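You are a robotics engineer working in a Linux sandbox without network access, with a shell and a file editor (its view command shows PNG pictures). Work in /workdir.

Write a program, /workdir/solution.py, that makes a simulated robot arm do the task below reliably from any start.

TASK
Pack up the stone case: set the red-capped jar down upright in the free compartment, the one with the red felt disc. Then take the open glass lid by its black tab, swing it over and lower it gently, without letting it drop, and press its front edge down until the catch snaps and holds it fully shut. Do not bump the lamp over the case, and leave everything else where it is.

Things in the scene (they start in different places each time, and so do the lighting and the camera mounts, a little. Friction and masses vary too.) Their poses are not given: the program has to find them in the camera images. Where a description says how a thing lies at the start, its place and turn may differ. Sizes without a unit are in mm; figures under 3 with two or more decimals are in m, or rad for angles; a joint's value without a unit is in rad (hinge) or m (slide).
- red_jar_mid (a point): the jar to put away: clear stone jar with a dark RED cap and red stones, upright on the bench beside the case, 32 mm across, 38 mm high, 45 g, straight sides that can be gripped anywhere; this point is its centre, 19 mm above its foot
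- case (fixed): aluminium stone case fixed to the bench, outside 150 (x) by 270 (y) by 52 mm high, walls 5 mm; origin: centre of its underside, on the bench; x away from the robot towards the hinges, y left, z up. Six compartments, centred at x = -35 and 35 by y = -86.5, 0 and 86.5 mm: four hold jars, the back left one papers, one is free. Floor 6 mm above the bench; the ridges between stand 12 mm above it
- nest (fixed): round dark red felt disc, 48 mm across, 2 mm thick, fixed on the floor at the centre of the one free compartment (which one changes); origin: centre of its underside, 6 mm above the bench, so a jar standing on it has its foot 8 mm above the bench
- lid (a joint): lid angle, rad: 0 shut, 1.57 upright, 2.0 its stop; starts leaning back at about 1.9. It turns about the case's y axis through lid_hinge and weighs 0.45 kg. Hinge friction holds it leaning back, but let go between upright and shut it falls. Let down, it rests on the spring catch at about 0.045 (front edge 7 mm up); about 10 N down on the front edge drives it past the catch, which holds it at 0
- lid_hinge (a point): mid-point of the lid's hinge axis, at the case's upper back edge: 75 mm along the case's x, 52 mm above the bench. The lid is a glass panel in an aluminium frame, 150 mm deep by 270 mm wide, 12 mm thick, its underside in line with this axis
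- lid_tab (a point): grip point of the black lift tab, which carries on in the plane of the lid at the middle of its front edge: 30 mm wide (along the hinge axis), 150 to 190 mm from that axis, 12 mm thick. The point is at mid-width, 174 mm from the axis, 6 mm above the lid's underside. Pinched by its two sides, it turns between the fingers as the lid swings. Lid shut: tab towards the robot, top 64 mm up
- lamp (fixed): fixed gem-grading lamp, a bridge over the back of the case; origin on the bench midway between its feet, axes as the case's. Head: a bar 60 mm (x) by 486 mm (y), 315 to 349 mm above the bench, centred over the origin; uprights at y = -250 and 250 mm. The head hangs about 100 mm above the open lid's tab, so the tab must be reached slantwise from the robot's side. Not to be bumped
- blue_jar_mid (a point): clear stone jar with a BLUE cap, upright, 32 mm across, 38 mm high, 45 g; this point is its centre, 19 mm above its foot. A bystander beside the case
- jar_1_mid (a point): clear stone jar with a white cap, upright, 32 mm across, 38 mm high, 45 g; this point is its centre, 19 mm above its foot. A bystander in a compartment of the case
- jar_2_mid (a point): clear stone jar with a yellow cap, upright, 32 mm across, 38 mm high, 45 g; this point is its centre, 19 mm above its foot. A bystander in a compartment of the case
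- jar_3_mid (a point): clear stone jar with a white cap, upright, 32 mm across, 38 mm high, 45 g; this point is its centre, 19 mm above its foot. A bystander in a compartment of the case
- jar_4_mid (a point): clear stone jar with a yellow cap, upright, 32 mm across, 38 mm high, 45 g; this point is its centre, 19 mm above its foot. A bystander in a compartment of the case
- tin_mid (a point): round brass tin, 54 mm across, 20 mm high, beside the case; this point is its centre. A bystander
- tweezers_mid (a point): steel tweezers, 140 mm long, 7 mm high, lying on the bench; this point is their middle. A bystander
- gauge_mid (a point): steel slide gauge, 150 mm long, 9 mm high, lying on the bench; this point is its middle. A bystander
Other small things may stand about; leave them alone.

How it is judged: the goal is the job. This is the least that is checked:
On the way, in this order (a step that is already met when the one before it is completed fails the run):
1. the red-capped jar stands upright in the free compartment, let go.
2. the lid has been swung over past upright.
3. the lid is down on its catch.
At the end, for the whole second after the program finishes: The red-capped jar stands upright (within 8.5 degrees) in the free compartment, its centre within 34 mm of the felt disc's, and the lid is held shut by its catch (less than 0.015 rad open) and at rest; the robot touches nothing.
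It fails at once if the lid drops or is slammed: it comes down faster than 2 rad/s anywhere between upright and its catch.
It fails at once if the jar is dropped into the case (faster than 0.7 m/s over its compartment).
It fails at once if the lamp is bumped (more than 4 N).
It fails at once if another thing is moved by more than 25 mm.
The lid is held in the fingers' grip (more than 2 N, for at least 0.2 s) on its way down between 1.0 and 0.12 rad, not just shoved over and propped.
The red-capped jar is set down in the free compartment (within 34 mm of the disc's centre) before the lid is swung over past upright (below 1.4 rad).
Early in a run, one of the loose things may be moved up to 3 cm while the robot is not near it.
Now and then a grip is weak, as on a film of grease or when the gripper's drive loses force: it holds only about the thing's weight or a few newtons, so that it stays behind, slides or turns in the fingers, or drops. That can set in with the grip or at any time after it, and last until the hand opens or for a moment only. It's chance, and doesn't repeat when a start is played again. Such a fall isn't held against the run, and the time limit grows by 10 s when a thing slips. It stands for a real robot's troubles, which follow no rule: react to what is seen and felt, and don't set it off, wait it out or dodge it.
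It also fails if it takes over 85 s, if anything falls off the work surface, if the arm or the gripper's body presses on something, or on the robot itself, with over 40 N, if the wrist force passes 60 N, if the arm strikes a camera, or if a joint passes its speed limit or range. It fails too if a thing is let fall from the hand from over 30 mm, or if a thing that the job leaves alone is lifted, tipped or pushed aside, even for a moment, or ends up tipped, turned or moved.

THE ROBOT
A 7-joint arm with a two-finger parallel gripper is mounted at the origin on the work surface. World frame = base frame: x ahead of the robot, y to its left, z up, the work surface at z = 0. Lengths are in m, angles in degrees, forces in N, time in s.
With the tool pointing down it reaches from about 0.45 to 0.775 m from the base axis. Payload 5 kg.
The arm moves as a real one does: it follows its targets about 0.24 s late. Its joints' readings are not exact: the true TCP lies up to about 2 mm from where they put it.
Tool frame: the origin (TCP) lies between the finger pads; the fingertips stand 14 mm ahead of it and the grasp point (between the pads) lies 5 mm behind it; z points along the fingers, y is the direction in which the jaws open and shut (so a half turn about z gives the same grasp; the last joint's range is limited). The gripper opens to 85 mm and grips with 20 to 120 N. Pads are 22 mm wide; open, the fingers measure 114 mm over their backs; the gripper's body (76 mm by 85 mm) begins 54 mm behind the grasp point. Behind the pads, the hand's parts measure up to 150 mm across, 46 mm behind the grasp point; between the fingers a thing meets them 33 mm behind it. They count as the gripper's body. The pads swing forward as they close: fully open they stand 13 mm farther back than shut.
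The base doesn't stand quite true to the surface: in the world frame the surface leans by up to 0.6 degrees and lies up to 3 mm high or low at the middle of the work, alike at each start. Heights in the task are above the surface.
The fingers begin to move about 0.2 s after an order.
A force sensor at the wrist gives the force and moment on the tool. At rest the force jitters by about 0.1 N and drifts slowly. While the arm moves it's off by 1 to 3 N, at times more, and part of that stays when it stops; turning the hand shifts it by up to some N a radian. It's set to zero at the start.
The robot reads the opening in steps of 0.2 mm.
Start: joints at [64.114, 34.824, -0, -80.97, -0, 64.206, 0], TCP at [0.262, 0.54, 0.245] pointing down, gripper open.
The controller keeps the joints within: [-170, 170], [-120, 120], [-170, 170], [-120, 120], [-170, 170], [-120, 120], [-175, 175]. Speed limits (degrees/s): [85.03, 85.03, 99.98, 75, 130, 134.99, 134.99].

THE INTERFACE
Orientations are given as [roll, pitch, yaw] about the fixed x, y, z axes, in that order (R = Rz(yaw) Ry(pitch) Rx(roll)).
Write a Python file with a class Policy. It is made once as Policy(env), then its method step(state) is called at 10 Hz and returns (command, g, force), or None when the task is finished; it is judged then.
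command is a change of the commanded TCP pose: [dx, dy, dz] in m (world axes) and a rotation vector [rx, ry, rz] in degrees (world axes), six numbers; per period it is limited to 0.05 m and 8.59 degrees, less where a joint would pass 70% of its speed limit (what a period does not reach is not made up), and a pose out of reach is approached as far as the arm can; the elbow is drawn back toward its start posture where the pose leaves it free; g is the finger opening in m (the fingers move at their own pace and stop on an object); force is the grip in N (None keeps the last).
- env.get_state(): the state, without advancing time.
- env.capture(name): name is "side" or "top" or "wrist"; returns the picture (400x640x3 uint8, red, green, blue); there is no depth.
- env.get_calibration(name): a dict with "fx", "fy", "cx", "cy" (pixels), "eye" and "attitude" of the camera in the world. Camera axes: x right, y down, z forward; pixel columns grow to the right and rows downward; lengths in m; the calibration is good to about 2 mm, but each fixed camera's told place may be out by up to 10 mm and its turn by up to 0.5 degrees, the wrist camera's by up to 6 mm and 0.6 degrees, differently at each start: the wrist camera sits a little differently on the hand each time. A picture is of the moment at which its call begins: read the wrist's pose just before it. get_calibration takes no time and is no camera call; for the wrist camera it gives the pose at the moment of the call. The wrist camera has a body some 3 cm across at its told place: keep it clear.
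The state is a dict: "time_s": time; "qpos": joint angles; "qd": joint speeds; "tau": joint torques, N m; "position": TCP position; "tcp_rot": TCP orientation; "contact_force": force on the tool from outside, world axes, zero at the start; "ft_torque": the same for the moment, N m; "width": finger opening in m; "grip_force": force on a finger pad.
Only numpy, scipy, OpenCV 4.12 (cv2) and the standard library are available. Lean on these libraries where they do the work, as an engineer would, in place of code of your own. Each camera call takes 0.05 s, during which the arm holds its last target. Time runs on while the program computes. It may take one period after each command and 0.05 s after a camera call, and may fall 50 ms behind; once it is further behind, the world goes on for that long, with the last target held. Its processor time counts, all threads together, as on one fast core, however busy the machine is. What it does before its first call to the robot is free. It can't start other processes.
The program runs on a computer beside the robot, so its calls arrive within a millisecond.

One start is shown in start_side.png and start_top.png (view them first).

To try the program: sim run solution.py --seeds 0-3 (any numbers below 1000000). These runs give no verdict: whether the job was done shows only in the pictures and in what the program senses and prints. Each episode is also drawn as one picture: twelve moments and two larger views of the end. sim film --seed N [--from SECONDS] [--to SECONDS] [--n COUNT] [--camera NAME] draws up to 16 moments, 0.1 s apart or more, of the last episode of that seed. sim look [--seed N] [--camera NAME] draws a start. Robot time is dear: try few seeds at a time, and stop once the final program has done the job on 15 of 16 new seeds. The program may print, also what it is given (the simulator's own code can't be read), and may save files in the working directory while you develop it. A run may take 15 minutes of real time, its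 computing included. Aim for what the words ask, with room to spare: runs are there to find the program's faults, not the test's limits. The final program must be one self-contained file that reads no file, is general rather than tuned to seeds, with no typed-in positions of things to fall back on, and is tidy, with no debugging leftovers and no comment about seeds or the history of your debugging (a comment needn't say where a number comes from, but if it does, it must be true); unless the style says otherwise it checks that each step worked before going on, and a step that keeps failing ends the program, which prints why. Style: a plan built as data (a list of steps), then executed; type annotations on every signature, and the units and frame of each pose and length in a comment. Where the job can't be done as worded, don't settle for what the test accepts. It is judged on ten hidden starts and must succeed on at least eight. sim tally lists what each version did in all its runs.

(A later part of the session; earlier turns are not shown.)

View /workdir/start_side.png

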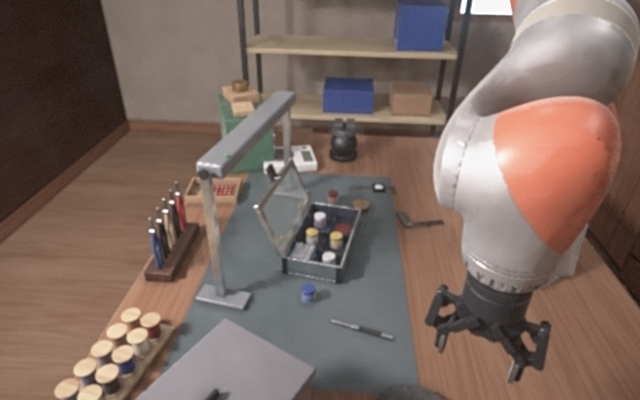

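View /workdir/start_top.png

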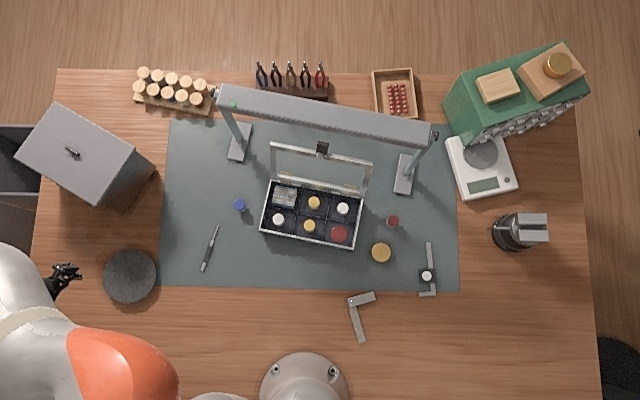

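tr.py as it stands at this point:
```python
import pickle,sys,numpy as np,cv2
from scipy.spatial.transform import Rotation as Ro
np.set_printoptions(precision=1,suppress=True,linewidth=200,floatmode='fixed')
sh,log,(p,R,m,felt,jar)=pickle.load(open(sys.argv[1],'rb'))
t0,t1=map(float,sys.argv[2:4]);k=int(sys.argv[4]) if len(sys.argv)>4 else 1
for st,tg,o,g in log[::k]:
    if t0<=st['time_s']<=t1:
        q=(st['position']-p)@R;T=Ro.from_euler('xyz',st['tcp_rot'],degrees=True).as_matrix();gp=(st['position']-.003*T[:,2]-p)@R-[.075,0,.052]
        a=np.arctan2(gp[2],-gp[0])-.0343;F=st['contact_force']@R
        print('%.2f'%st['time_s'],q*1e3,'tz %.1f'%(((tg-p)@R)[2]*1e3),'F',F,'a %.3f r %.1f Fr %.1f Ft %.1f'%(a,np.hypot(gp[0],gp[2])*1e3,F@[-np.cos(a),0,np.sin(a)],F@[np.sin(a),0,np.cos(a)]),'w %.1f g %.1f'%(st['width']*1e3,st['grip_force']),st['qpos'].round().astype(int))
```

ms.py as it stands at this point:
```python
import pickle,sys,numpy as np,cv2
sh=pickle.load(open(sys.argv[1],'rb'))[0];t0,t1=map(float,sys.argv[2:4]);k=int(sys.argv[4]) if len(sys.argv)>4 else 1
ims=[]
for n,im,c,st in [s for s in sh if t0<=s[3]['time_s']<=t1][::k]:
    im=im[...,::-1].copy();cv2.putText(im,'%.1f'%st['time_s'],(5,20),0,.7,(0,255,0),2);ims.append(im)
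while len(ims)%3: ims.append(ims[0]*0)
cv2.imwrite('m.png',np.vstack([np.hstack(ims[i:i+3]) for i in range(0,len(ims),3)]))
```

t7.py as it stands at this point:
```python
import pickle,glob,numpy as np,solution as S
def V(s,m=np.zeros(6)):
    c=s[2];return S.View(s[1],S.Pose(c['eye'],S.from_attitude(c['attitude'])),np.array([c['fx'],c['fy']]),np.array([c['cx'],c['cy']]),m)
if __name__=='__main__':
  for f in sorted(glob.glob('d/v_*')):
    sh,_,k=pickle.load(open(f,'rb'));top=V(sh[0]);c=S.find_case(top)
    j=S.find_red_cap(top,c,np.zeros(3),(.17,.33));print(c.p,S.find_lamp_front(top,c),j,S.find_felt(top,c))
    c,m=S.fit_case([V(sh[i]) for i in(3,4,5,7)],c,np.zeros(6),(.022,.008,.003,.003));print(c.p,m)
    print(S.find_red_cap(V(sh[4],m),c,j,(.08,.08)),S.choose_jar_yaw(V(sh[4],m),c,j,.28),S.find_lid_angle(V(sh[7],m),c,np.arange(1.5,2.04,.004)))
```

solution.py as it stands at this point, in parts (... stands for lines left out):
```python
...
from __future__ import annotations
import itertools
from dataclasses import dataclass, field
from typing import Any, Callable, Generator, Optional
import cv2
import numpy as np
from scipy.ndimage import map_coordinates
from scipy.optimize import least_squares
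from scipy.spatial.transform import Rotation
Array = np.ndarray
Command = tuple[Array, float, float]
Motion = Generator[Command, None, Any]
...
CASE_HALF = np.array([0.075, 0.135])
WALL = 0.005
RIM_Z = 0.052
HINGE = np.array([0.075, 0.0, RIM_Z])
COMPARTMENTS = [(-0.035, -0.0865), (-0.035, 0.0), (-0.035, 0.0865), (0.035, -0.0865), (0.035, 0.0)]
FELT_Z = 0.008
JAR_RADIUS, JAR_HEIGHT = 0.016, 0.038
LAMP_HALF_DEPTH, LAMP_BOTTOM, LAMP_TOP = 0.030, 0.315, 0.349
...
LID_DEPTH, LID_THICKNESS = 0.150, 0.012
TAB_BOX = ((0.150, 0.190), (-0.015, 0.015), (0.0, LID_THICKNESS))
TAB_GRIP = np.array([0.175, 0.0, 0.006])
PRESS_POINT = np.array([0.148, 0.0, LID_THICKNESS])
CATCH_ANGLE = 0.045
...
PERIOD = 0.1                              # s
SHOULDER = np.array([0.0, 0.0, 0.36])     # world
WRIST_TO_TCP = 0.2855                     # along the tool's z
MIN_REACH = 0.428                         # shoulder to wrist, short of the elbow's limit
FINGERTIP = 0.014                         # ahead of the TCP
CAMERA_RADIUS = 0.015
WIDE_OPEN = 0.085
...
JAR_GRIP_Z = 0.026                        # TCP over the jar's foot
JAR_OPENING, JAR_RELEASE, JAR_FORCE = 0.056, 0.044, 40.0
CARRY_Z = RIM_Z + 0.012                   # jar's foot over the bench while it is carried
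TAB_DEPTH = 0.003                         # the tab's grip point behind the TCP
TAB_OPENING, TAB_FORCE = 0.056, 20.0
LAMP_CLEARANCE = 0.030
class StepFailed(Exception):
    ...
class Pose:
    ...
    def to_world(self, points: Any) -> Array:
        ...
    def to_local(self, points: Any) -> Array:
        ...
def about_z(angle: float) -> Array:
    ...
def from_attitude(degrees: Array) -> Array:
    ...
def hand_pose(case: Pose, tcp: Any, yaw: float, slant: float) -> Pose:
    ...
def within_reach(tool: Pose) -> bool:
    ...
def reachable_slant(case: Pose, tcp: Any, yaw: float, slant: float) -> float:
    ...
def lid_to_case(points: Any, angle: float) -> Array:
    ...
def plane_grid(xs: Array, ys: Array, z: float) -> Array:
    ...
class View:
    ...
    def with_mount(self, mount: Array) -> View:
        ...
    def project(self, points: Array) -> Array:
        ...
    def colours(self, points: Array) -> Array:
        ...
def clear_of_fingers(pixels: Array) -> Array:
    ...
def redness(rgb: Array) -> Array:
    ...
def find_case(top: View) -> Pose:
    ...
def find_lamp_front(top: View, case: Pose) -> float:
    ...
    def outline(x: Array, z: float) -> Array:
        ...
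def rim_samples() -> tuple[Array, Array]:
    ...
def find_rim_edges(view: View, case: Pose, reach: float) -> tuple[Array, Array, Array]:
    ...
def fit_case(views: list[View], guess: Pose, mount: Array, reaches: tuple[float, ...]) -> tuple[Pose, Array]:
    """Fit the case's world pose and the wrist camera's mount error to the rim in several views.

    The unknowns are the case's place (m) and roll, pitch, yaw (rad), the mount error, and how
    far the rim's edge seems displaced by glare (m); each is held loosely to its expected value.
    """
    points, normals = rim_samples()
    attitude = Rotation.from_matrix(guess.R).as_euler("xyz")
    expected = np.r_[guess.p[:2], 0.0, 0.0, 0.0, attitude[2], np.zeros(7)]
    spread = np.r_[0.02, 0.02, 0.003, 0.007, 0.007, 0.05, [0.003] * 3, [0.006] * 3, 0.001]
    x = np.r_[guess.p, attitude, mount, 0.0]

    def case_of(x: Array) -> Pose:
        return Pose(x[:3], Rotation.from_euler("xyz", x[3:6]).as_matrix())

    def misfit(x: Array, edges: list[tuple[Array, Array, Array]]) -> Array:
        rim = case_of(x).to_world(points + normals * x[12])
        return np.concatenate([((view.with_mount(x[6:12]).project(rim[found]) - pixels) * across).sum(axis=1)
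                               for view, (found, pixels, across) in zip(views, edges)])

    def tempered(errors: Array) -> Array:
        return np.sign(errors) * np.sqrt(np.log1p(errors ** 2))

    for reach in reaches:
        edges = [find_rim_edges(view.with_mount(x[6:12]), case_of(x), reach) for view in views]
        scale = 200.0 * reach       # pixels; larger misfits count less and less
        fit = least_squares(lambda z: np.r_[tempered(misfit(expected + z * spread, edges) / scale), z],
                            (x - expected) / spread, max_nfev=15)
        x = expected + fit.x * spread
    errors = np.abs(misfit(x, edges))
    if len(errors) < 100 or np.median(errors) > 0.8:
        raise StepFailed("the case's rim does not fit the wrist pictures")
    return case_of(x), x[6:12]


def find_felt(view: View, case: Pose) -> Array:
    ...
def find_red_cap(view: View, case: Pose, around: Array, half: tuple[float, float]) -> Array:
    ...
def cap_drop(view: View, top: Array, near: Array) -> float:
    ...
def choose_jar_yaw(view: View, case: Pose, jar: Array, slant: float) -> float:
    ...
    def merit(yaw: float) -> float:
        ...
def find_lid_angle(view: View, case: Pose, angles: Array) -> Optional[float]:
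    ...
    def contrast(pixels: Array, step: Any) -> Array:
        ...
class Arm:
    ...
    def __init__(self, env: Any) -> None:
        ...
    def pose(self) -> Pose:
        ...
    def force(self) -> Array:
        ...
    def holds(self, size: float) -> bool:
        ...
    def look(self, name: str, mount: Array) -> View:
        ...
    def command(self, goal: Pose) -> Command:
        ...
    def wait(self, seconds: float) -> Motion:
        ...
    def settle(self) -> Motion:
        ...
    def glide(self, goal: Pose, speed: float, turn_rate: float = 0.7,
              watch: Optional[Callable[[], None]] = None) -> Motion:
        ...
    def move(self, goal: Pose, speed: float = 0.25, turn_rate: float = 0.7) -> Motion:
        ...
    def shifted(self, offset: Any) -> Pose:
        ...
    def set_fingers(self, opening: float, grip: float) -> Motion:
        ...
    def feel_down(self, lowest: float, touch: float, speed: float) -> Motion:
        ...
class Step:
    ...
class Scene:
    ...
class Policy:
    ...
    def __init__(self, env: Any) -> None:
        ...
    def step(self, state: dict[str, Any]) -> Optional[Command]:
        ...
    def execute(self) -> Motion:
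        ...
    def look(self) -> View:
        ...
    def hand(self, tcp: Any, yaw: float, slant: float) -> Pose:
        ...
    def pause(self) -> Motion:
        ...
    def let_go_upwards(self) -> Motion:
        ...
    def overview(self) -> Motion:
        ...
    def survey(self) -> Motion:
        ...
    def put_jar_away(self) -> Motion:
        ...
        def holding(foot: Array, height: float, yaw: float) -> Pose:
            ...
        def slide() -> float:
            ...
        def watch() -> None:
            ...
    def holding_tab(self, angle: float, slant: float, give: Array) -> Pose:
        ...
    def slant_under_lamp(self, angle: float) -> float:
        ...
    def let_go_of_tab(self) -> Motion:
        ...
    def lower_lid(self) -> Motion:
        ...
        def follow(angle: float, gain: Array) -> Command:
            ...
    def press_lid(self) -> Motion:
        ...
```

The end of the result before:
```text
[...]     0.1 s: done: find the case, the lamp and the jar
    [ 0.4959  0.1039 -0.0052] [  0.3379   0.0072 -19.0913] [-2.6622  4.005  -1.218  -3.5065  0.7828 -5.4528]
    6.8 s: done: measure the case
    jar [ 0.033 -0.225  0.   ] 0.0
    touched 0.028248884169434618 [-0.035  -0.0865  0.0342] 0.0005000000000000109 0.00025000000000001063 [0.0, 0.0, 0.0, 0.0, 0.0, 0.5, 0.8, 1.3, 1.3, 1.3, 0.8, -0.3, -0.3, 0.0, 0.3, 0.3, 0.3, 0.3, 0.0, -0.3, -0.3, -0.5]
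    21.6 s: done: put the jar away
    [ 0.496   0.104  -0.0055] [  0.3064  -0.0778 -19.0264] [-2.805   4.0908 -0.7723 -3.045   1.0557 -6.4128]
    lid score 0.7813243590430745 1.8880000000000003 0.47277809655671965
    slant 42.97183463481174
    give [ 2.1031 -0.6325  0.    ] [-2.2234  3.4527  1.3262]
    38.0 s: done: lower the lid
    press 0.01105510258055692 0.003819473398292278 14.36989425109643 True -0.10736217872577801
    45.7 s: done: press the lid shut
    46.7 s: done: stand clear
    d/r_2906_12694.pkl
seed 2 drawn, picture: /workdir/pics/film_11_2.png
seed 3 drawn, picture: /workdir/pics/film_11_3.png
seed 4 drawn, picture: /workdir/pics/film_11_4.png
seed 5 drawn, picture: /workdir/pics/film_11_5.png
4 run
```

```bash
cd /workdir; python3 tr.py d/r_2934_12887.pkl 17 24.5 | cut -c1-150; python3 ms.py d/r_2934_12887.pkl 17.8 25.2
```

View /workdir/m.png

```text
17.03 [  34.3 -206.4   89.0] tz 89.5 F [ 1.6 -2.1 -0.6] a 0.743 r 57.1 Fr -1.6 Ft 0.6 w 31.9 g 3.7 [-22  45  -1 -90   1  44 -16]
17.18 [  28.3 -187.8   89.3] tz 89.5 F [-1.5 -2.7 -0.5] a 0.679 r 61.7 Fr 0.9 Ft -1.3 w 31.9 g 3.7 [-20  44  -1 -92   1  43 -14]
17.33 [  20.2 -162.4   89.4] tz 89.5 F [ 0.1 -0.3  0.3] a 0.601 r 68.1 Fr 0.0 Ft 0.3 w 31.9 g 3.7 [-18  43  -1 -95   1  42 -12]
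17.48 [  10.5 -132.6   89.5] tz 89.5 F [ 0.1 -1.5 -1.2] a 0.526 r 76.2 Fr -0.7 Ft -1.0 w 31.9 g 3.7 [-15  42  -1 -98   1  41  -9]
17.63 [  -0.0 -100.9   89.5] tz 89.5 F [-0.2 -1.8  1.3] a 0.461 r 85.2 Fr 0.7 Ft 1.1 w 31.9 g 3.7 [ -11   40   -1 -100    1   39   -6]
17.78 [-10.4 -70.0  89.5] tz 89.5 F [-1.3 -0.3 -1.5] a 0.408 r 94.5 Fr 0.6 Ft -1.9 w 31.9 g 3.7 [  -8   39   -1 -102    1   38   -3]
17.93 [-19.8 -42.5  89.5] tz 89.5 F [-0.7 -0.9 -0.3] a 0.369 r 103.1 Fr 0.6 Ft -0.6 w 31.9 g 3.7 [  -5   39   -1 -104    1   37    0]
18.08 [-27.4 -21.1  89.5] tz 89.5 F [-0.8  0.5  0.1] a 0.343 r 110.1 Fr 0.8 Ft -0.2 w 31.9 g 3.7 [  -2   38   -1 -105    1   37    3]
18.23 [-32.1  -8.1  89.5] tz 89.5 F [ 0.4  0.2 -0.4] a 0.327 r 114.5 Fr -0.5 Ft -0.2 w 31.9 g 3.7 [  -1   38   -1 -106    1   36    4]
18.33 [-33.6  -3.8  89.5] tz 89.5 F [-0.1  0.0 -0.5] a 0.323 r 116.0 Fr -0.0 Ft -0.5 w 31.9 g 3.7 [   0   38   -1 -106    1   36    5]
18.43 [-34.4  -1.8  89.5] tz 89.5 F [-0.3  0.1  0.1] a 0.320 r 116.7 Fr 0.3 Ft -0.0 w 31.9 g 3.7 [   0   37   -1 -106    1   36    5]
18.53 [-34.8  -0.8  89.5] tz 89.5 F [-0.4 -0.0 -0.7] a 0.319 r 117.0 Fr 0.1 Ft -0.8 w 31.9 g 3.7 [   0   37   -1 -106    1   36    5]
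18.63 [-35.0  -0.4  89.5] tz 86.6 F [-0.3 -0.2 -0.4] a 0.319 r 117.2 Fr 0.2 Ft -0.5 w 31.9 g 3.7 [   0   37   -1 -106    1   36    5]
18.73 [-35.0  -0.2  89.5] tz 79.2 F [-0.2 -0.2 -0.1] a 0.318 r 117.2 Fr 0.1 Ft -0.2 w 31.9 g 3.7 [   0   37   -1 -106    1   36    5]
18.88 [-35.0  -0.2  88.0] tz 69.1 F [-0.1 -0.3 -0.2] a 0.306 r 116.7 Fr 0.0 Ft -0.2 w 31.9 g 3.7 [   0   38   -1 -106    1   36    5]
19.03 [-35.0  -0.1  83.3] tz 58.0 F [-0.8 -0.1 -0.3] a 0.268 r 115.3 Fr 0.7 Ft -0.5 w 31.9 g 3.7 [   0   38   -1 -106    1   35    5]
19.18 [-35.0  -0.1  75.5] tz 47.8 F [-0.4 -0.3  0.3] a 0.202 r 113.2 Fr 0.5 Ft 0.2 w 31.9 g 3.7 [   0   39   -1 -106    1   34    5]
19.33 [-35.0  -0.1  65.7] tz 40.4 F [-0.5 -0.5 -0.1] a 0.117 r 111.2 Fr 0.5 Ft -0.2 w 31.9 g 3.7 [   0   40   -1 -106    1   33    5]
19.48 [-35.0  -0.0  55.6] tz 37.5 F [-0.7 -0.4 -0.8] a 0.025 r 110.2 Fr 0.6 Ft -0.8 w 31.9 g 3.7 [   0   41    0 -106    1   32    5]
19.63 [-35.0  -0.1  46.8] tz 37.5 F [-0.0 -1.0 -0.7] a -0.054 r 110.0 Fr 0.1 Ft -0.7 w 31.9 g 3.7 [   0   43    0 -106    1   31    5]
19.78 [-35.0  -0.1  41.1] tz 37.5 F [-0.3 -0.7 -0.3] a -0.106 r 110.3 Fr 0.3 Ft -0.3 w 31.9 g 3.7 [   0   43    0 -106    1   31    5]
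19.88 [-35.1  -0.0  39.2] tz 37.5 F [-1.0 -0.1 -0.3] a -0.123 r 110.5 Fr 1.0 Ft -0.2 w 31.9 g 3.7 [   0   43    0 -106    1   30    5]
19.98 [-35.0  -0.1  38.3] tz 37.5 F [-0.3 -0.4 -0.4] a -0.131 r 110.6 Fr 0.3 Ft -0.4 w 31.9 g 3.7 [   0   44    0 -106    1   30    5]
20.08 [-35.0  -0.1  37.9] tz 37.2 F [-0.4 -0.3 -0.5] a -0.135 r 110.6 Fr 0.4 Ft -0.4 w 31.9 g 3.7 [   0   44    0 -106    1   30    5]
20.18 [-35.0  -0.0  37.7] tz 36.9 F [-0.4 -0.2 -0.3] a -0.137 r 110.6 Fr 0.5 Ft -0.2 w 31.9 g 3.7 [   0   44    0 -106    1   30    5]
20.28 [-35.0  -0.0  37.5] tz 36.6 F [-0.4 -0.3 -0.6] a -0.139 r 110.6 Fr 0.5 Ft -0.5 w 31.9 g 3.7 [   0   44    0 -106    1   30    5]
20.38 [-35.0  -0.0  37.3] tz 36.3 F [-0.4 -0.4 -0.5] a -0.141 r 110.7 Fr 0.5 Ft -0.5 w 31.9 g 3.7 [   0   44    0 -106    1   30    5]
20.48 [-35.0  -0.0  37.0] tz 36.0 F [-0.3 -0.1 -0.3] a -0.143 r 110.7 Fr 0.4 Ft -0.3 w 31.9 g 3.7 [   0   44    0 -106    1   30    5]
20.58 [-35.0  -0.1  36.7] tz 35.7 F [-0.3 -0.3 -0.7] a -0.145 r 110.7 Fr 0.4 Ft -0.6 w 31.9 g 3.7 [   0   44    0 -106    1   30    5]
20.68 [-35.0  -0.0  36.4] tz 35.4 F [-0.2 -0.1 -0.4] a -0.148 r 110.8 Fr 0.3 Ft -0.3 w 31.9 g 3.7 [   0   44    0 -106    1   30    5]
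20.78 [-35.0  -0.1  36.1] tz 35.1 F [-0.3 -0.2 -0.4] a -0.151 r 110.8 Fr 0.4 Ft -0.3 w 31.9 g 3.7 [   0   44    0 -106    1   30    5]
20.88 [-35.0  -0.0  35.8] tz 34.8 F [-0.4 -0.5 -0.3] a -0.153 r 110.8 Fr 0.5 Ft -0.2 w 31.9 g 3.7 [   0   44    0 -106    1   30    5]
20.98 [-35.0  -0.1  35.5] tz 34.5 F [-0.2 -0.4 -0.3] a -0.156 r 110.8 Fr 0.2 Ft -0.3 w 31.9 g 3.7 [   0   44    0 -106    1   30    5]
21.08 [-35.0  -0.1  35.2] tz 34.2 F [-0.2 -0.0 -0.2] a -0.159 r 110.9 Fr 0.3 Ft -0.2 w 31.9 g 3.7 [   0   44    0 -106    1   30    5]
21.18 [-35.0  -0.0  34.9] tz 33.9 F [-0.6 -0.2 -0.2] a -0.161 r 110.9 Fr 0.6 Ft -0.1 w 31.9 g 3.7 [   0   44    0 -106    1   30    5]
21.28 [-35.0  -0.0  34.6] tz 33.6 F [-0.5 -0.0 -0.3] a -0.164 r 111.0 Fr 0.5 Ft -0.3 w 31.9 g 3.7 [   0   44    0 -106    1   30    5]
21.38 [-35.0  -0.1  34.3] tz 33.3 F [-0.4 -0.1 -0.4] a -0.167 r 111.0 Fr 0.4 Ft -0.4 w 31.9 g 3.7 [   0   44    0 -106    1   30    6]
21.48 [-35.0  -0.1  34.0] tz 33.0 F [-0.4 -0.3 -0.2] a -0.170 r 111.1 Fr 0.4 Ft -0.2 w 31.9 g 3.7 [   0   44    0 -106    1   30    6]
21.58 [-35.0  -0.1  33.7] tz 32.7 F [-0.5 -0.5  0.4] a -0.172 r 111.1 Fr 0.5 Ft 0.5 w 31.9 g 3.8 [   0   44    0 -106    1   30    6]
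21.68 [-35.0  -0.0  33.4] tz 32.4 F [-0.6 -0.4  0.8] a -0.175 r 111.1 Fr 0.4 Ft 0.8 w 31.9 g 3.8 [   0   44    0 -106    1   30    6]
21.78 [-35.0  -0.1  33.1] tz 32.1 F [-0.4 -0.5  0.4] a -0.177 r 111.1 Fr 0.3 Ft 0.5 w 31.9 g 3.9 [   0   44    0 -106    1   30    6]
21.88 [-35.0  -0.1  32.8] tz 31.8 F [-0.2 -0.8  0.8] a -0.180 r 111.2 Fr 0.0 Ft 0.9 w 31.9 g 3.8 [   0   44    0 -106    1   30    6]
21.98 [-35.0  -0.1  32.5] tz 31.5 F [-0.1 -0.7  0.4] a -0.183 r 111.2 Fr 0.0 Ft 0.4 w 31.9 g 3.7 [   0   44    0 -106    1   30    6]
22.08 [-35.0  -0.1  32.2] tz 31.2 F [-0.1 -0.5  0.6] a -0.185 r 111.3 Fr -0.1 Ft 0.6 w 31.9 g 3.7 [   0   44    0 -106    1   30    6]
22.18 [-35.0  -0.1  31.9] tz 30.9 F [-0.3 -0.3  0.7] a -0.188 r 111.3 Fr 0.2 Ft 0.7 w 31.9 g 3.7 [   0   44    0 -106    1   30    6]
22.28 [-35.0  -0.1  31.6] tz 30.6 F [-0.3 -0.4  0.7] a -0.191 r 111.4 Fr 0.2 Ft 0.8 w 31.9 g 3.7 [   0   44    0 -106    1   30    6]
22.38 [-35.0  -0.1  31.3] tz 30.3 F [ 0.1 -0.5  0.8] a -0.193 r 111.4 Fr -0.2 Ft 0.8 w 31.9 g 3.7 [   0   44    0 -106    1   30    6]
22.48 [-35.0  -0.1  31.0] tz 30.0 F [-0.2 -0.5  0.3] a -0.196 r 111.5 Fr 0.1 Ft 0.4 w 31.9 g 3.7 [   0   44    0 -106    1   29    6]
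22.58 [-35.0  -0.1  30.7] tz 29.7 F [-0.1 -0.7  0.5] a -0.199 r 111.5 Fr -0.0 Ft 0.5 w 31.9 g 3.7 [   0   44    0 -106    1   29    6]
22.68 [-35.0  -0.1  30.4] tz 29.4 F [-0.3 -0.4  0.5] a -0.201 r 111.6 Fr 0.2 Ft 0.6 w 31.9 g 3.7 [   0   45    0 -106    1   29    6]
22.78 [-35.0  -0.1  30.1] tz 29.1 F [-0.6 -0.6  0.7] a -0.204 r 111.6 Fr 0.5 Ft 0.8 w 31.9 g 3.7 [   0   45    0 -106    1   29    6]
22.88 [-35.0  -0.1  29.8] tz 28.8 F [-0.4 -0.5  0.6] a -0.207 r 111.7 Fr 0.3 Ft 0.7 w 31.9 g 3.7 [   0   45    0 -106    0   29    6]
22.98 [-35.0  -0.1  29.5] tz 28.5 F [-0.4 -0.3  0.5] a -0.209 r 111.7 Fr 0.3 Ft 0.6 w 31.9 g 3.7 [   0   45    0 -106    0   29    6]
23.08 [-35.0  -0.1  29.2] tz 28.5 F [-0.3 -0.3  0.4] a -0.212 r 111.8 Fr 0.2 Ft 0.4 w 31.9 g 3.7 [   0   45    0 -106    0   29    6]
23.18 [-35.0  -0.1  29.0] tz 28.5 F [-0.2 -0.3  0.6] a -0.215 r 111.8 Fr 0.0 Ft 0.7 w 31.9 g 3.7 [   0   45    0 -106    0   29    6]
23.28 [-35.0  -0.1  28.7] tz 28.5 F [-0.5 -0.3  0.8] a -0.216 r 111.9 Fr 0.3 Ft 0.8 w 31.9 g 3.7 [   0   45    0 -106    0   29    6]
23.38 [-35.0  -0.1  28.6] tz 28.5 F [-0.4 -0.3  0.3] a -0.217 r 111.9 Fr 0.3 Ft 0.4 w 43.6 g 0.0 [   0   45    0 -106    0   29    6]
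23.48 [-35.0  -0.1  28.6] tz 28.5 F [-0.4 -0.4  0.3] a -0.218 r 111.9 Fr 0.4 Ft 0.4 w 44.0 g 0.0 [   0   45    0 -106    0   29    6]
23.58 [-35.0  -0.1  28.5] tz 31.2 F [-0.4 -0.6  0.3] a -0.218 r 111.9 Fr 0.3 Ft 0.4 w 44.0 g 0.0 [   0   45    0 -106    0   29    6]
23.73 [-35.1  -0.1  28.6] tz 38.5 F [-0.3 -0.3  0.3] a -0.218 r 111.9 Fr 0.2 Ft 0.4 w 44.0 g 0.0 [   0   45    0 -106    0   29    6]
23.83 [-35.1  -0.1  29.5] tz 49.3 F [-0.3 -0.7  0.0] a -0.210 r 111.8 Fr 0.3 Ft 0.1 w 44.0 g 0.0 [   0   45    0 -106    0   29    6]
23.93 [-35.1  -0.1  32.7] tz 62.3 F [-1.0 -1.1 -1.2] a -0.182 r 111.3 Fr 1.2 Ft -1.0 w 44.0 g 0.0 [   0   44    0 -106    0   30    6]
24.03 [-35.0  -0.0  38.9] tz 76.6 F [-0.5 -1.1 -1.4] a -0.126 r 110.5 Fr 0.6 Ft -1.3 w 44.0 g 0.0 [   0   43    0 -106    0   30    6]
24.13 [-34.9   0.0  48.1] tz 90.8 F [ 0.7 -0.2  0.3] a -0.043 r 109.9 Fr -0.7 Ft 0.2 w 44.0 g 0.0 [   0   42    0 -106    0   31    6]
24.23 [-34.8   0.0  59.6] tz 103.9 F [-0.5 -0.9  0.5] a 0.062 r 110.3 Fr 0.5 Ft 0.4 w 44.0 g 0.0 [   0   41    0 -106    0   33    6]
24.33 [-34.7   0.1  72.4] tz 114.6 F [-1.2 -0.9  0.7] a 0.176 r 112.2 Fr 1.3 Ft 0.5 w 44.0 g 0.0 [   0   39    0 -106    0   34    6]
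24.43 [-34.6   0.1  85.6] tz 121.9 F [-0.5 -0.8 -0.4] a 0.288 r 115.6 Fr 0.4 Ft -0.5 w 44.0 g 0.0 [   0   38    0 -106    0   36    6]
```

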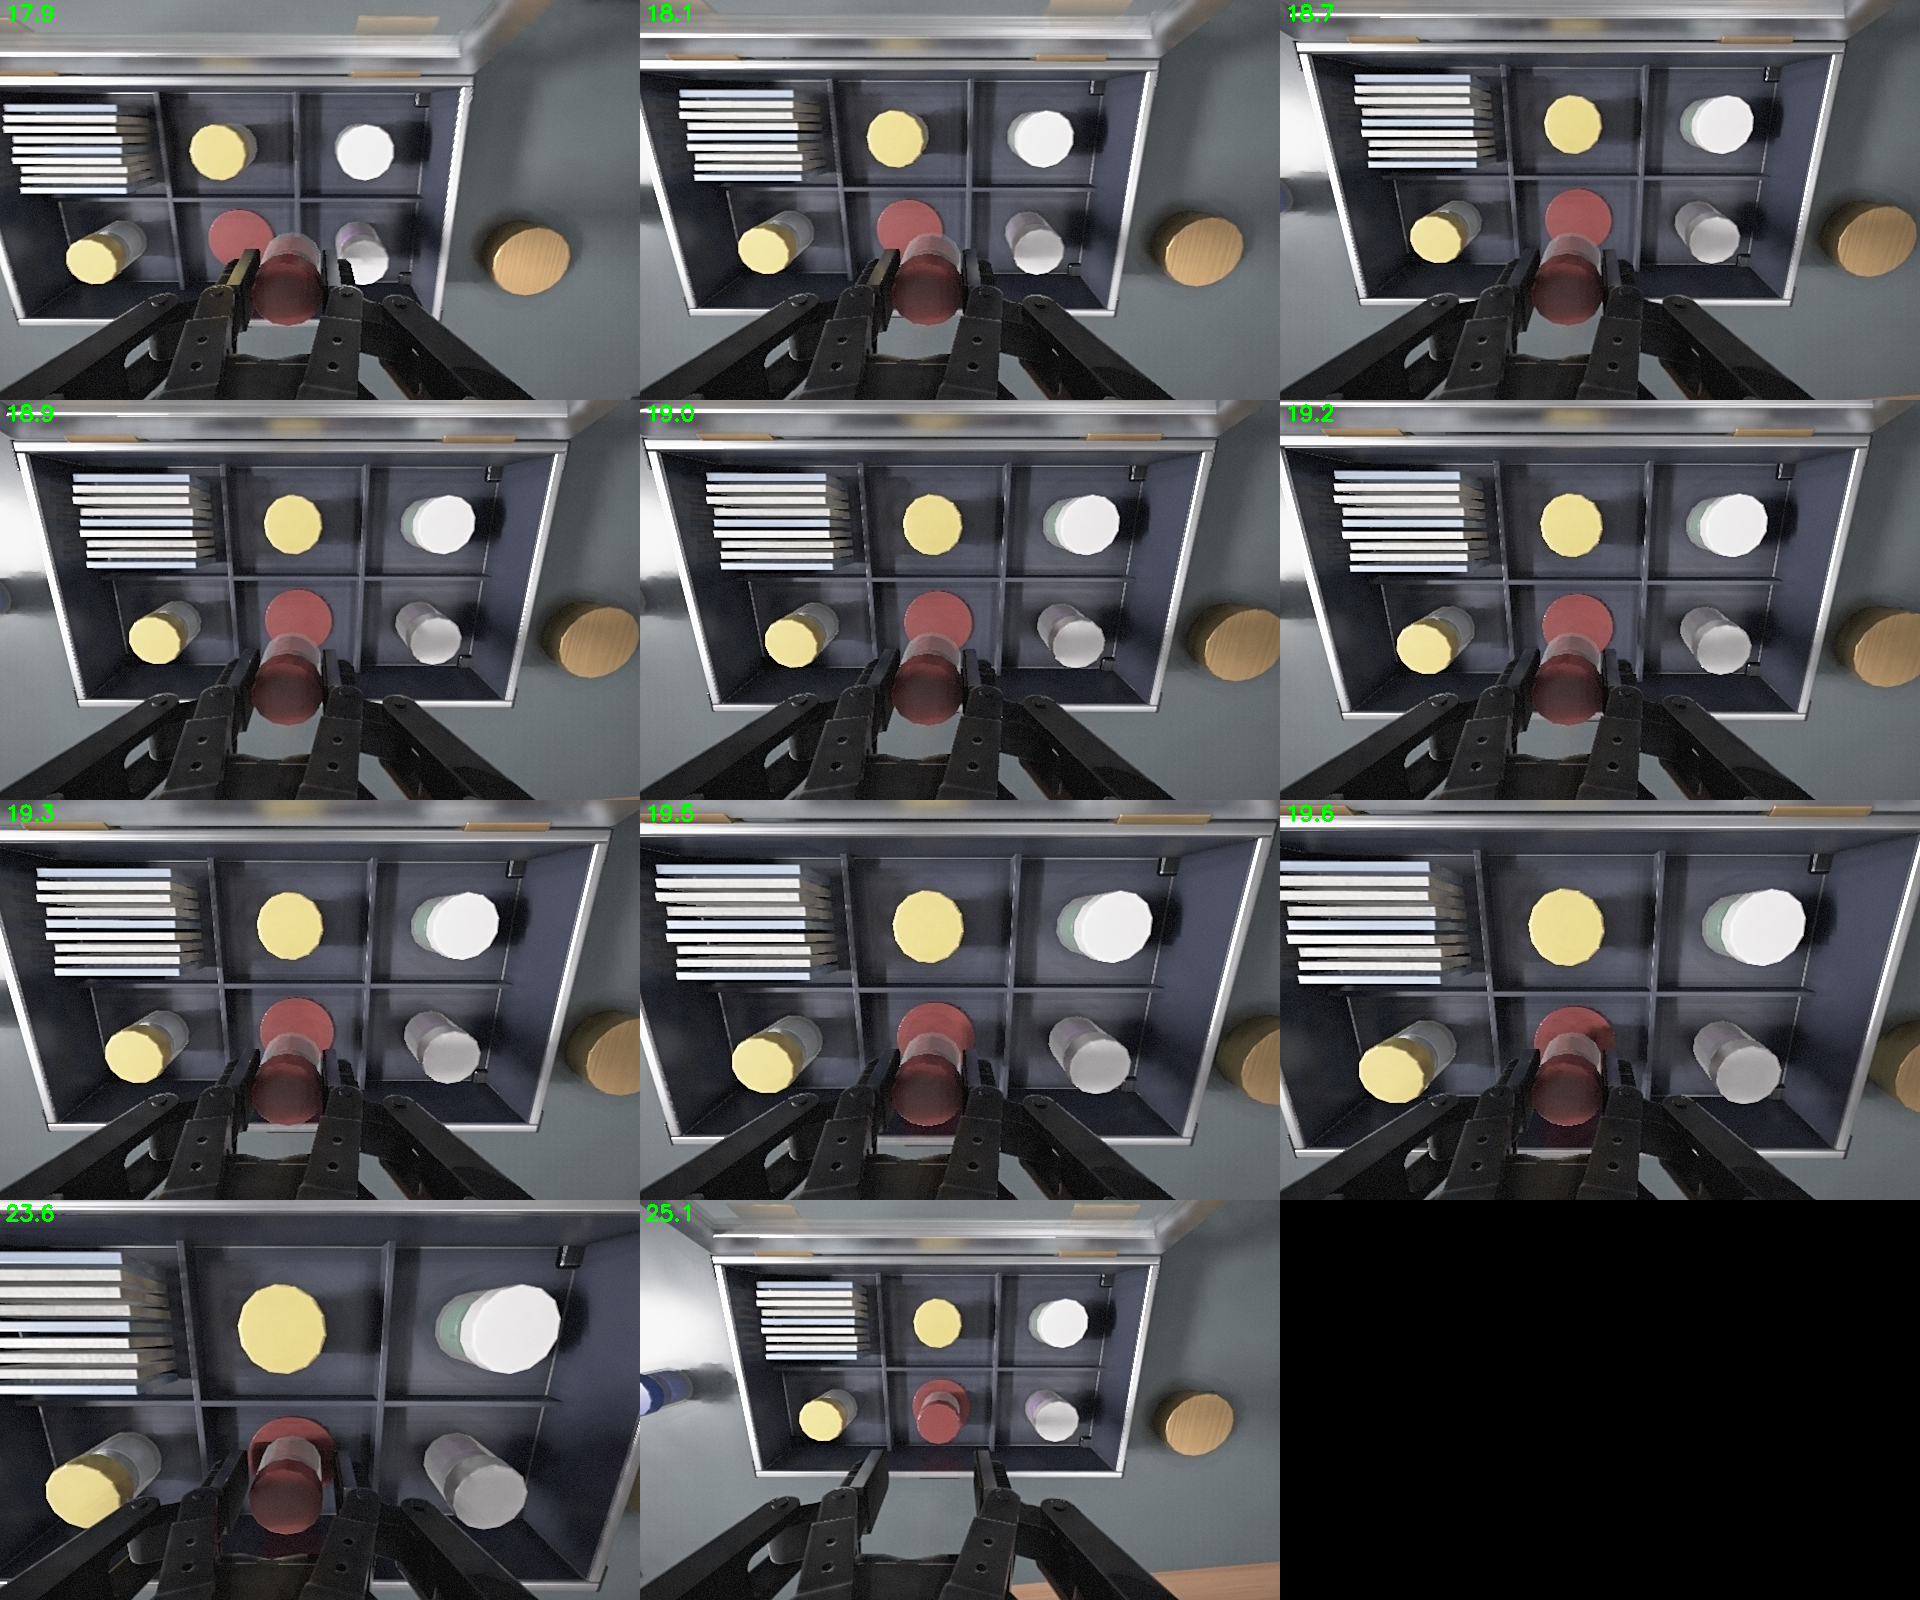

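```bash
cd /workdir; python3 tr.py d/r_3060_12888.pkl 34.5 37.2 | cut -c1-120;python3 tr.py d/r_2934_12887.pkl 39.5 41.3 | cut -c1-120; cat > t9.py <<'E'
import re,sys
from t7 import *
np.set_printoptions(precision=1,suppress=True,linewidth=200,floatmode='fixed')
src=open('solution.py').read()
for wt,zs in[(1,.003),(.4,.002),(.2,.002),(.2,.0012)]:
  ns={'__name__':'solution'};exec(src.replace("/ scale), z]","/ scale)*%g, z]"%wt).replace("0.02, 0.02, 0.003,","0.02, 0.02, %g,"%zs),ns);print(wt,zs)
  for f in sorted(glob.glob('d/r_*')):
    sh,log,_=pickle.load(open(f,'rb'));c0=S.find_case(V(sh[0]))
    lid=[s for s in sh[5:] if s[3]['width']>.08 and s[3]['position'][2]>.24][0]
    vs=[V(s) for s in sh[1:4]];o=[]
    c,m=ns['fit_case'](vs,c0,np.zeros(6),(.022,.008,.003,.003));o+=[c.p*1e3,m[:3]*1e3]
    c,m=ns['fit_case'](vs+[V(lid)],c,m,(.003,));o+=[c.p*1e3,m*1e3,c.R[2,:2]*1e3]
    print(*o)
E
python3 t9.py
```

```text
34.55 [-94.8  -0.8 100.6] tz 86.3 F [-6.0  3.4  2.8] a 0.261 r 177.0 Fr 6.5 Ft 1.2 w 29.8 g 24.7 [   3   32    4 -117   
34.70 [-96.8  -0.7  94.5] tz 83.0 F [-5.7  3.4  2.5] a 0.225 r 177.2 Fr 6.1 Ft 1.1 w 29.8 g 24.6 [   3   32    4 -117   
34.80 [-97.7  -0.7  91.1] tz 79.9 F [-6.1  3.7  2.4] a 0.205 r 177.3 Fr 6.5 Ft 1.1 w 29.8 g 24.5 [   3   33    4 -117   
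34.90 [-98.6  -0.7  87.7] tz 77.2 F [-4.9  3.8  2.8] a 0.186 r 177.3 Fr 5.3 Ft 1.9 w 29.8 g 24.5 [   3   33    4 -117   
35.00 [-99.4  -0.6  84.5] tz 74.8 F [-5.4  3.6  1.7] a 0.167 r 177.4 Fr 5.6 Ft 0.8 w 29.8 g 24.5 [   3   34    4 -117   
35.15 [-100.3   -0.6   80.2] tz 72.7 F [-5.1  3.0  2.2] a 0.142 r 177.5 Fr 5.4 Ft 1.5 w 29.8 g 24.5 [   3   34    4 -117
35.25 [-100.8   -0.6   78.0] tz 70.8 F [-5.0  3.0  1.2] a 0.129 r 177.6 Fr 5.2 Ft 0.5 w 29.8 g 24.5 [   3   35    4 -117
35.35 [-101.2   -0.6   75.8] tz 69.1 F [-4.1  2.6  1.7] a 0.117 r 177.6 Fr 4.2 Ft 1.2 w 29.8 g 24.5 [   3   35    4 -117
35.45 [-101.5   -0.5   73.7] tz 67.7 F [-5.0  2.6  1.3] a 0.105 r 177.7 Fr 5.1 Ft 0.7 w 29.8 g 24.5 [   4   35    4 -117
35.60 [-101.9   -0.5   71.1] tz 66.4 F [-4.7  2.1  1.5] a 0.090 r 177.7 Fr 4.9 Ft 1.1 w 29.8 g 24.5 [   4   36    4 -117
35.70 [-102.1   -0.5   69.7] tz 65.2 F [-3.9  2.0  1.5] a 0.082 r 177.8 Fr 4.0 Ft 1.2 w 29.8 g 24.5 [   4   36    4 -117
35.80 [-102.3   -0.5   68.4] tz 64.1 F [-3.9  1.8  1.5] a 0.075 r 177.8 Fr 4.0 Ft 1.2 w 29.8 g 24.5 [   4   36    4 -117
35.90 [-102.5   -0.5   67.1] tz 63.0 F [-3.9  2.3  1.1] a 0.067 r 177.8 Fr 4.0 Ft 0.8 w 29.8 g 24.5 [   4   36    3 -117
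36.05 [-102.7   -0.5   65.4] tz 63.0 F [-3.8  2.1  1.2] a 0.058 r 177.9 Fr 3.9 Ft 1.0 w 29.8 g 24.5 [   4   36    3 -117
36.15 [-102.8   -0.5   64.5] tz 63.0 F [-3.9  2.3  1.1] a 0.053 r 177.9 Fr 3.9 Ft 0.9 w 29.8 g 24.5 [   4   37    3 -117
36.25 [-102.9   -0.5   63.9] tz 63.0 F [-3.8  2.5  1.1] a 0.049 r 177.9 Fr 3.8 Ft 0.9 w 29.8 g 24.5 [   4   37    3 -117
36.35 [-102.9   -0.5   63.5] tz 63.0 F [-3.8  2.2  1.3] a 0.047 r 177.9 Fr 3.9 Ft 1.1 w 29.8 g 24.5 [   4   37    3 -117
36.45 [-102.9   -0.5   63.4] tz 63.0 F [-3.9  2.1  1.2] a 0.046 r 177.9 Fr 3.9 Ft 1.0 w 29.8 g 24.5 [   4   37    3 -117
36.55 [-102.9   -0.5   63.3] tz 63.0 F [-4.0  2.3  1.3] a 0.046 r 177.9 Fr 4.0 Ft 1.1 w 29.8 g 24.5 [   4   37    3 -117
36.65 [-102.7   -0.6   63.3] tz 63.0 F [-0.1 -0.4 -0.0] a 0.046 r 177.7 Fr 0.1 Ft -0.0 w 42.8 g 0.0 [   4   37    3 -117
36.75 [-102.6   -0.6   63.2] tz 63.0 F [-0.0 -0.4 -0.0] a 0.046 r 177.6 Fr 0.0 Ft -0.0 w 55.7 g 0.0 [   4   37    3 -117
36.85 [-102.6   -0.6   63.2] tz 66.6 F [-0.1 -0.3 -0.1] a 0.046 r 177.6 Fr 0.0 Ft -0.1 w 55.9 g 0.0 [   4   37    3 -117
36.95 [-102.6   -0.6   63.3] tz 75.1 F [ 0.1 -0.3 -0.5] a 0.046 r 177.6 Fr -0.1 Ft -0.5 w 55.9 g 0.0 [   4   37    3 -11
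37.05 [-102.4   -0.6   64.5] tz 85.3 F [-0.2 -0.9 -0.6] a 0.053 r 177.5 Fr 0.2 Ft -0.6 w 55.9 g 0.0 [   4   37    3 -117
37.15 [-101.7   -0.6   68.3] tz 93.8 F [ 0.6 -0.4 -0.8] a 0.075 r 177.1 Fr -0.7 Ft -0.8 w 55.9 g 0.0 [   4   36    3 -11
39.58 [-101.8   -0.5   77.5] tz 70.6 F [-6.5  3.1  2.3] a 0.125 r 179.0 Fr 6.8 Ft 1.5 w 29.8 g 26.5 [   0   34    0 -117
39.68 [-102.2   -0.5   75.3] tz 69.0 F [-6.0  3.1  1.8] a 0.113 r 179.1 Fr 6.2 Ft 1.1 w 29.8 g 26.5 [   0   34    0 -117
39.78 [-102.6   -0.5   73.3] tz 67.6 F [-5.7  3.5  2.5] a 0.102 r 179.2 Fr 5.9 Ft 1.9 w 29.8 g 26.5 [   0   34    0 -117
39.93 [-103.0   -0.5   70.7] tz 66.3 F [-6.1  2.9  1.9] a 0.087 r 179.3 Fr 6.2 Ft 1.3 w 29.8 g 26.5 [   0   35    0 -117
40.03 [-103.2   -0.5   69.3] tz 65.2 F [-6.1  2.3  2.1] a 0.079 r 179.3 Fr 6.2 Ft 1.6 w 29.8 g 26.5 [   0   35    0 -117
40.13 [-103.4   -0.5   68.0] tz 64.1 F [-5.3  1.6  1.8] a 0.072 r 179.4 Fr 5.5 Ft 1.4 w 29.8 g 26.5 [   0   35    0 -117
40.23 [-103.6   -0.5   66.8] tz 63.1 F [-5.2  1.3  1.9] a 0.065 r 179.4 Fr 5.3 Ft 1.6 w 29.8 g 26.5 [   0   35    0 -117
40.38 [-103.8   -0.5   65.2] tz 63.1 F [-4.7  1.5  1.5] a 0.056 r 179.5 Fr 4.7 Ft 1.2 w 29.8 g 26.5 [   0   36    0 -117
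40.48 [-103.9   -0.5   64.3] tz 63.1 F [-5.3  1.3  1.6] a 0.051 r 179.5 Fr 5.3 Ft 1.3 w 29.8 g 26.5 [   0   36    0 -117
40.58 [-104.0   -0.5   63.6] tz 63.1 F [-4.7  1.3  1.3] a 0.047 r 179.5 Fr 4.7 Ft 1.0 w 29.8 g 26.5 [   0   36    0 -117
40.68 [-104.0   -0.5   63.3] tz 63.1 F [-4.7  1.6  1.6] a 0.045 r 179.5 Fr 4.7 Ft 1.4 w 29.8 g 26.5 [   0   36    0 -117
40.78 [-104.0   -0.5   63.1] tz 63.1 F [-4.7  1.6  1.7] a 0.045 r 179.5 Fr 4.8 Ft 1.5 w 29.8 g 26.5 [   0   36    0 -117
40.88 [-104.0   -0.5   63.1] tz 63.1 F [-4.6  1.5  1.3] a 0.044 r 179.5 Fr 4.7 Ft 1.1 w 29.8 g 26.5 [   0   36    0 -117
40.98 [-103.7   -0.5   63.1] tz 63.1 F [-0.3 -0.2  0.2] a 0.044 r 179.2 Fr 0.3 Ft 0.2 w 42.8 g 0.0 [   0   36    0 -117 
41.08 [-103.7   -0.6   63.1] tz 63.1 F [-0.3 -0.2 -0.0] a 0.044 r 179.2 Fr 0.3 Ft -0.1 w 55.7 g 0.0 [   0   36    0 -117
41.18 [-103.7   -0.6   63.1] tz 66.7 F [-0.4 -0.2 -0.2] a 0.044 r 179.2 Fr 0.4 Ft -0.2 w 55.9 g 0.0 [   0   36    0 -117
41.28 [-103.8   -0.6   63.1] tz 75.4 F [-0.4 -0.4 -0.3] a 0.045 r 179.3 Fr 0.4 Ft -0.3 w 55.9 g 0.0 [   0   36    0 -117
1 0.003
[455.6  54.1  -5.7] [-1.9  1.5 -5.6] [455.6  53.5  -7.2] [-1.1  1.6 -3.9  1.0  1.3  6.6] [-1.9  2.8]
[495.9 103.9  -5.2] [-2.7  4.0 -1.2] [496.0 104.0  -5.5] [-2.8  4.1 -0.8 -3.0  1.1 -6.4] [1.4 5.3]
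[527.5  -6.4  -4.6] [-1.5 -3.2 -2.5] [527.5  -6.3  -4.1] [-1.8 -3.4 -3.0  0.1 -1.7 -2.6] [1.3 2.7]
[539.3  44.4  -3.5] [-3.4 -3.6 -0.1] [539.3  44.4  -4.5] [-3.8 -2.7  0.8  2.4  6.7  0.6] [2.5 2.8]
[473.4  50.8  -1.7] [-1.8  0.2 -1.9] [473.4  51.1  -5.6] [-2.7 -0.5  2.0  0.9  7.2 -1.4] [3.3 2.2]
0.4 0.002
[455.4  53.9  -3.1] [-1.1  2.1 -6.7] [455.2  53.7  -3.9] [-0.9  2.1 -5.1 -0.3  0.8  3.1] [0.7 1.9]
[495.6 103.5  -2.6] [-2.1  3.7 -2.9] [495.5 103.5  -3.2] [-2.2  3.9 -1.7 -4.6 -0.2 -0.8] [-0.0  3.2]
[527.2  -6.6  -2.3] [-1.7 -2.5 -3.8] [527.2  -6.6  -2.4] [-1.8 -2.5 -3.6  1.9 -1.5  0.1] [0.3 0.9]
[539.2  44.3  -1.4] [-2.3 -2.7 -1.5] [539.1  44.4  -2.1] [-2.4 -2.4 -0.2  2.6  2.5  1.1] [1.3 3.1]
[473.2  50.7  -0.9] [-1.3  0.3 -2.1] [473.0  50.8  -2.1] [-1.3  0.5  0.2  1.2  3.2  0.6] [1.5 2.4]
0.2 0.002
[454.8  53.7  -2.0] [-0.4  2.0 -4.4] [454.9  53.8  -2.0] [-0.5  2.0 -5.1 -1.8 -0.4  0.1] [0.2 0.1]
[495.5 103.3  -1.4] [-1.6  3.7 -2.3] [495.5 103.3  -1.4] [-1.6  3.7 -2.1 -4.8 -1.7 -0.2] [0.1 1.0]
[526.8  -6.6  -1.4] [-1.6 -2.0 -3.1] [526.9  -6.6  -1.3] [-1.6 -2.1 -3.7  2.1 -2.0  0.3] [-0.1  0.2]
[539.0  44.4  -0.6] [-1.5 -2.2 -1.3] [538.9  44.4  -0.7] [-1.5 -2.2 -0.7  2.8  0.0  0.5] [0.3 1.6]
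[473.0  50.7  -0.5] [-0.5  0.3 -1.2] [472.9  50.7  -0.7] [-0.6  0.4 -0.3  0.3  1.0  0.2] [0.5 1.1]
0.2 0.0012
[454.4  53.3  -0.7] [-0.4  2.3 -4.2] [454.8  53.6  -0.8] [-0.4  2.2 -5.4 -1.9 -0.7  0.0] [ 0.2 -0.3]
[495.5 103.3  -0.5] [-1.6  3.8 -2.6] [495.4 103.2  -0.6] [-1.6  3.8 -2.3 -4.7 -2.0 -0.1] [0.1 0.8]
[526.8  -6.6  -0.6] [-1.5 -2.0 -3.5] [526.8  -6.6  -0.5] [-1.6 -2.0 -3.9  2.2 -2.1  0.3] [-0.2  0.0]
[538.9  44.3  -0.2] [-1.4 -2.2 -1.4] [538.9  44.4  -0.3] [-1.5 -2.1 -0.8  2.8 -0.0  0.6] [0.3 1.4]
[473.0  50.7  -0.2] [-0.5  0.4 -1.4] [472.9  50.7  -0.3] [-0.5  0.4 -0.5  0.3  0.7  0.1] [0.5 0.9]
```

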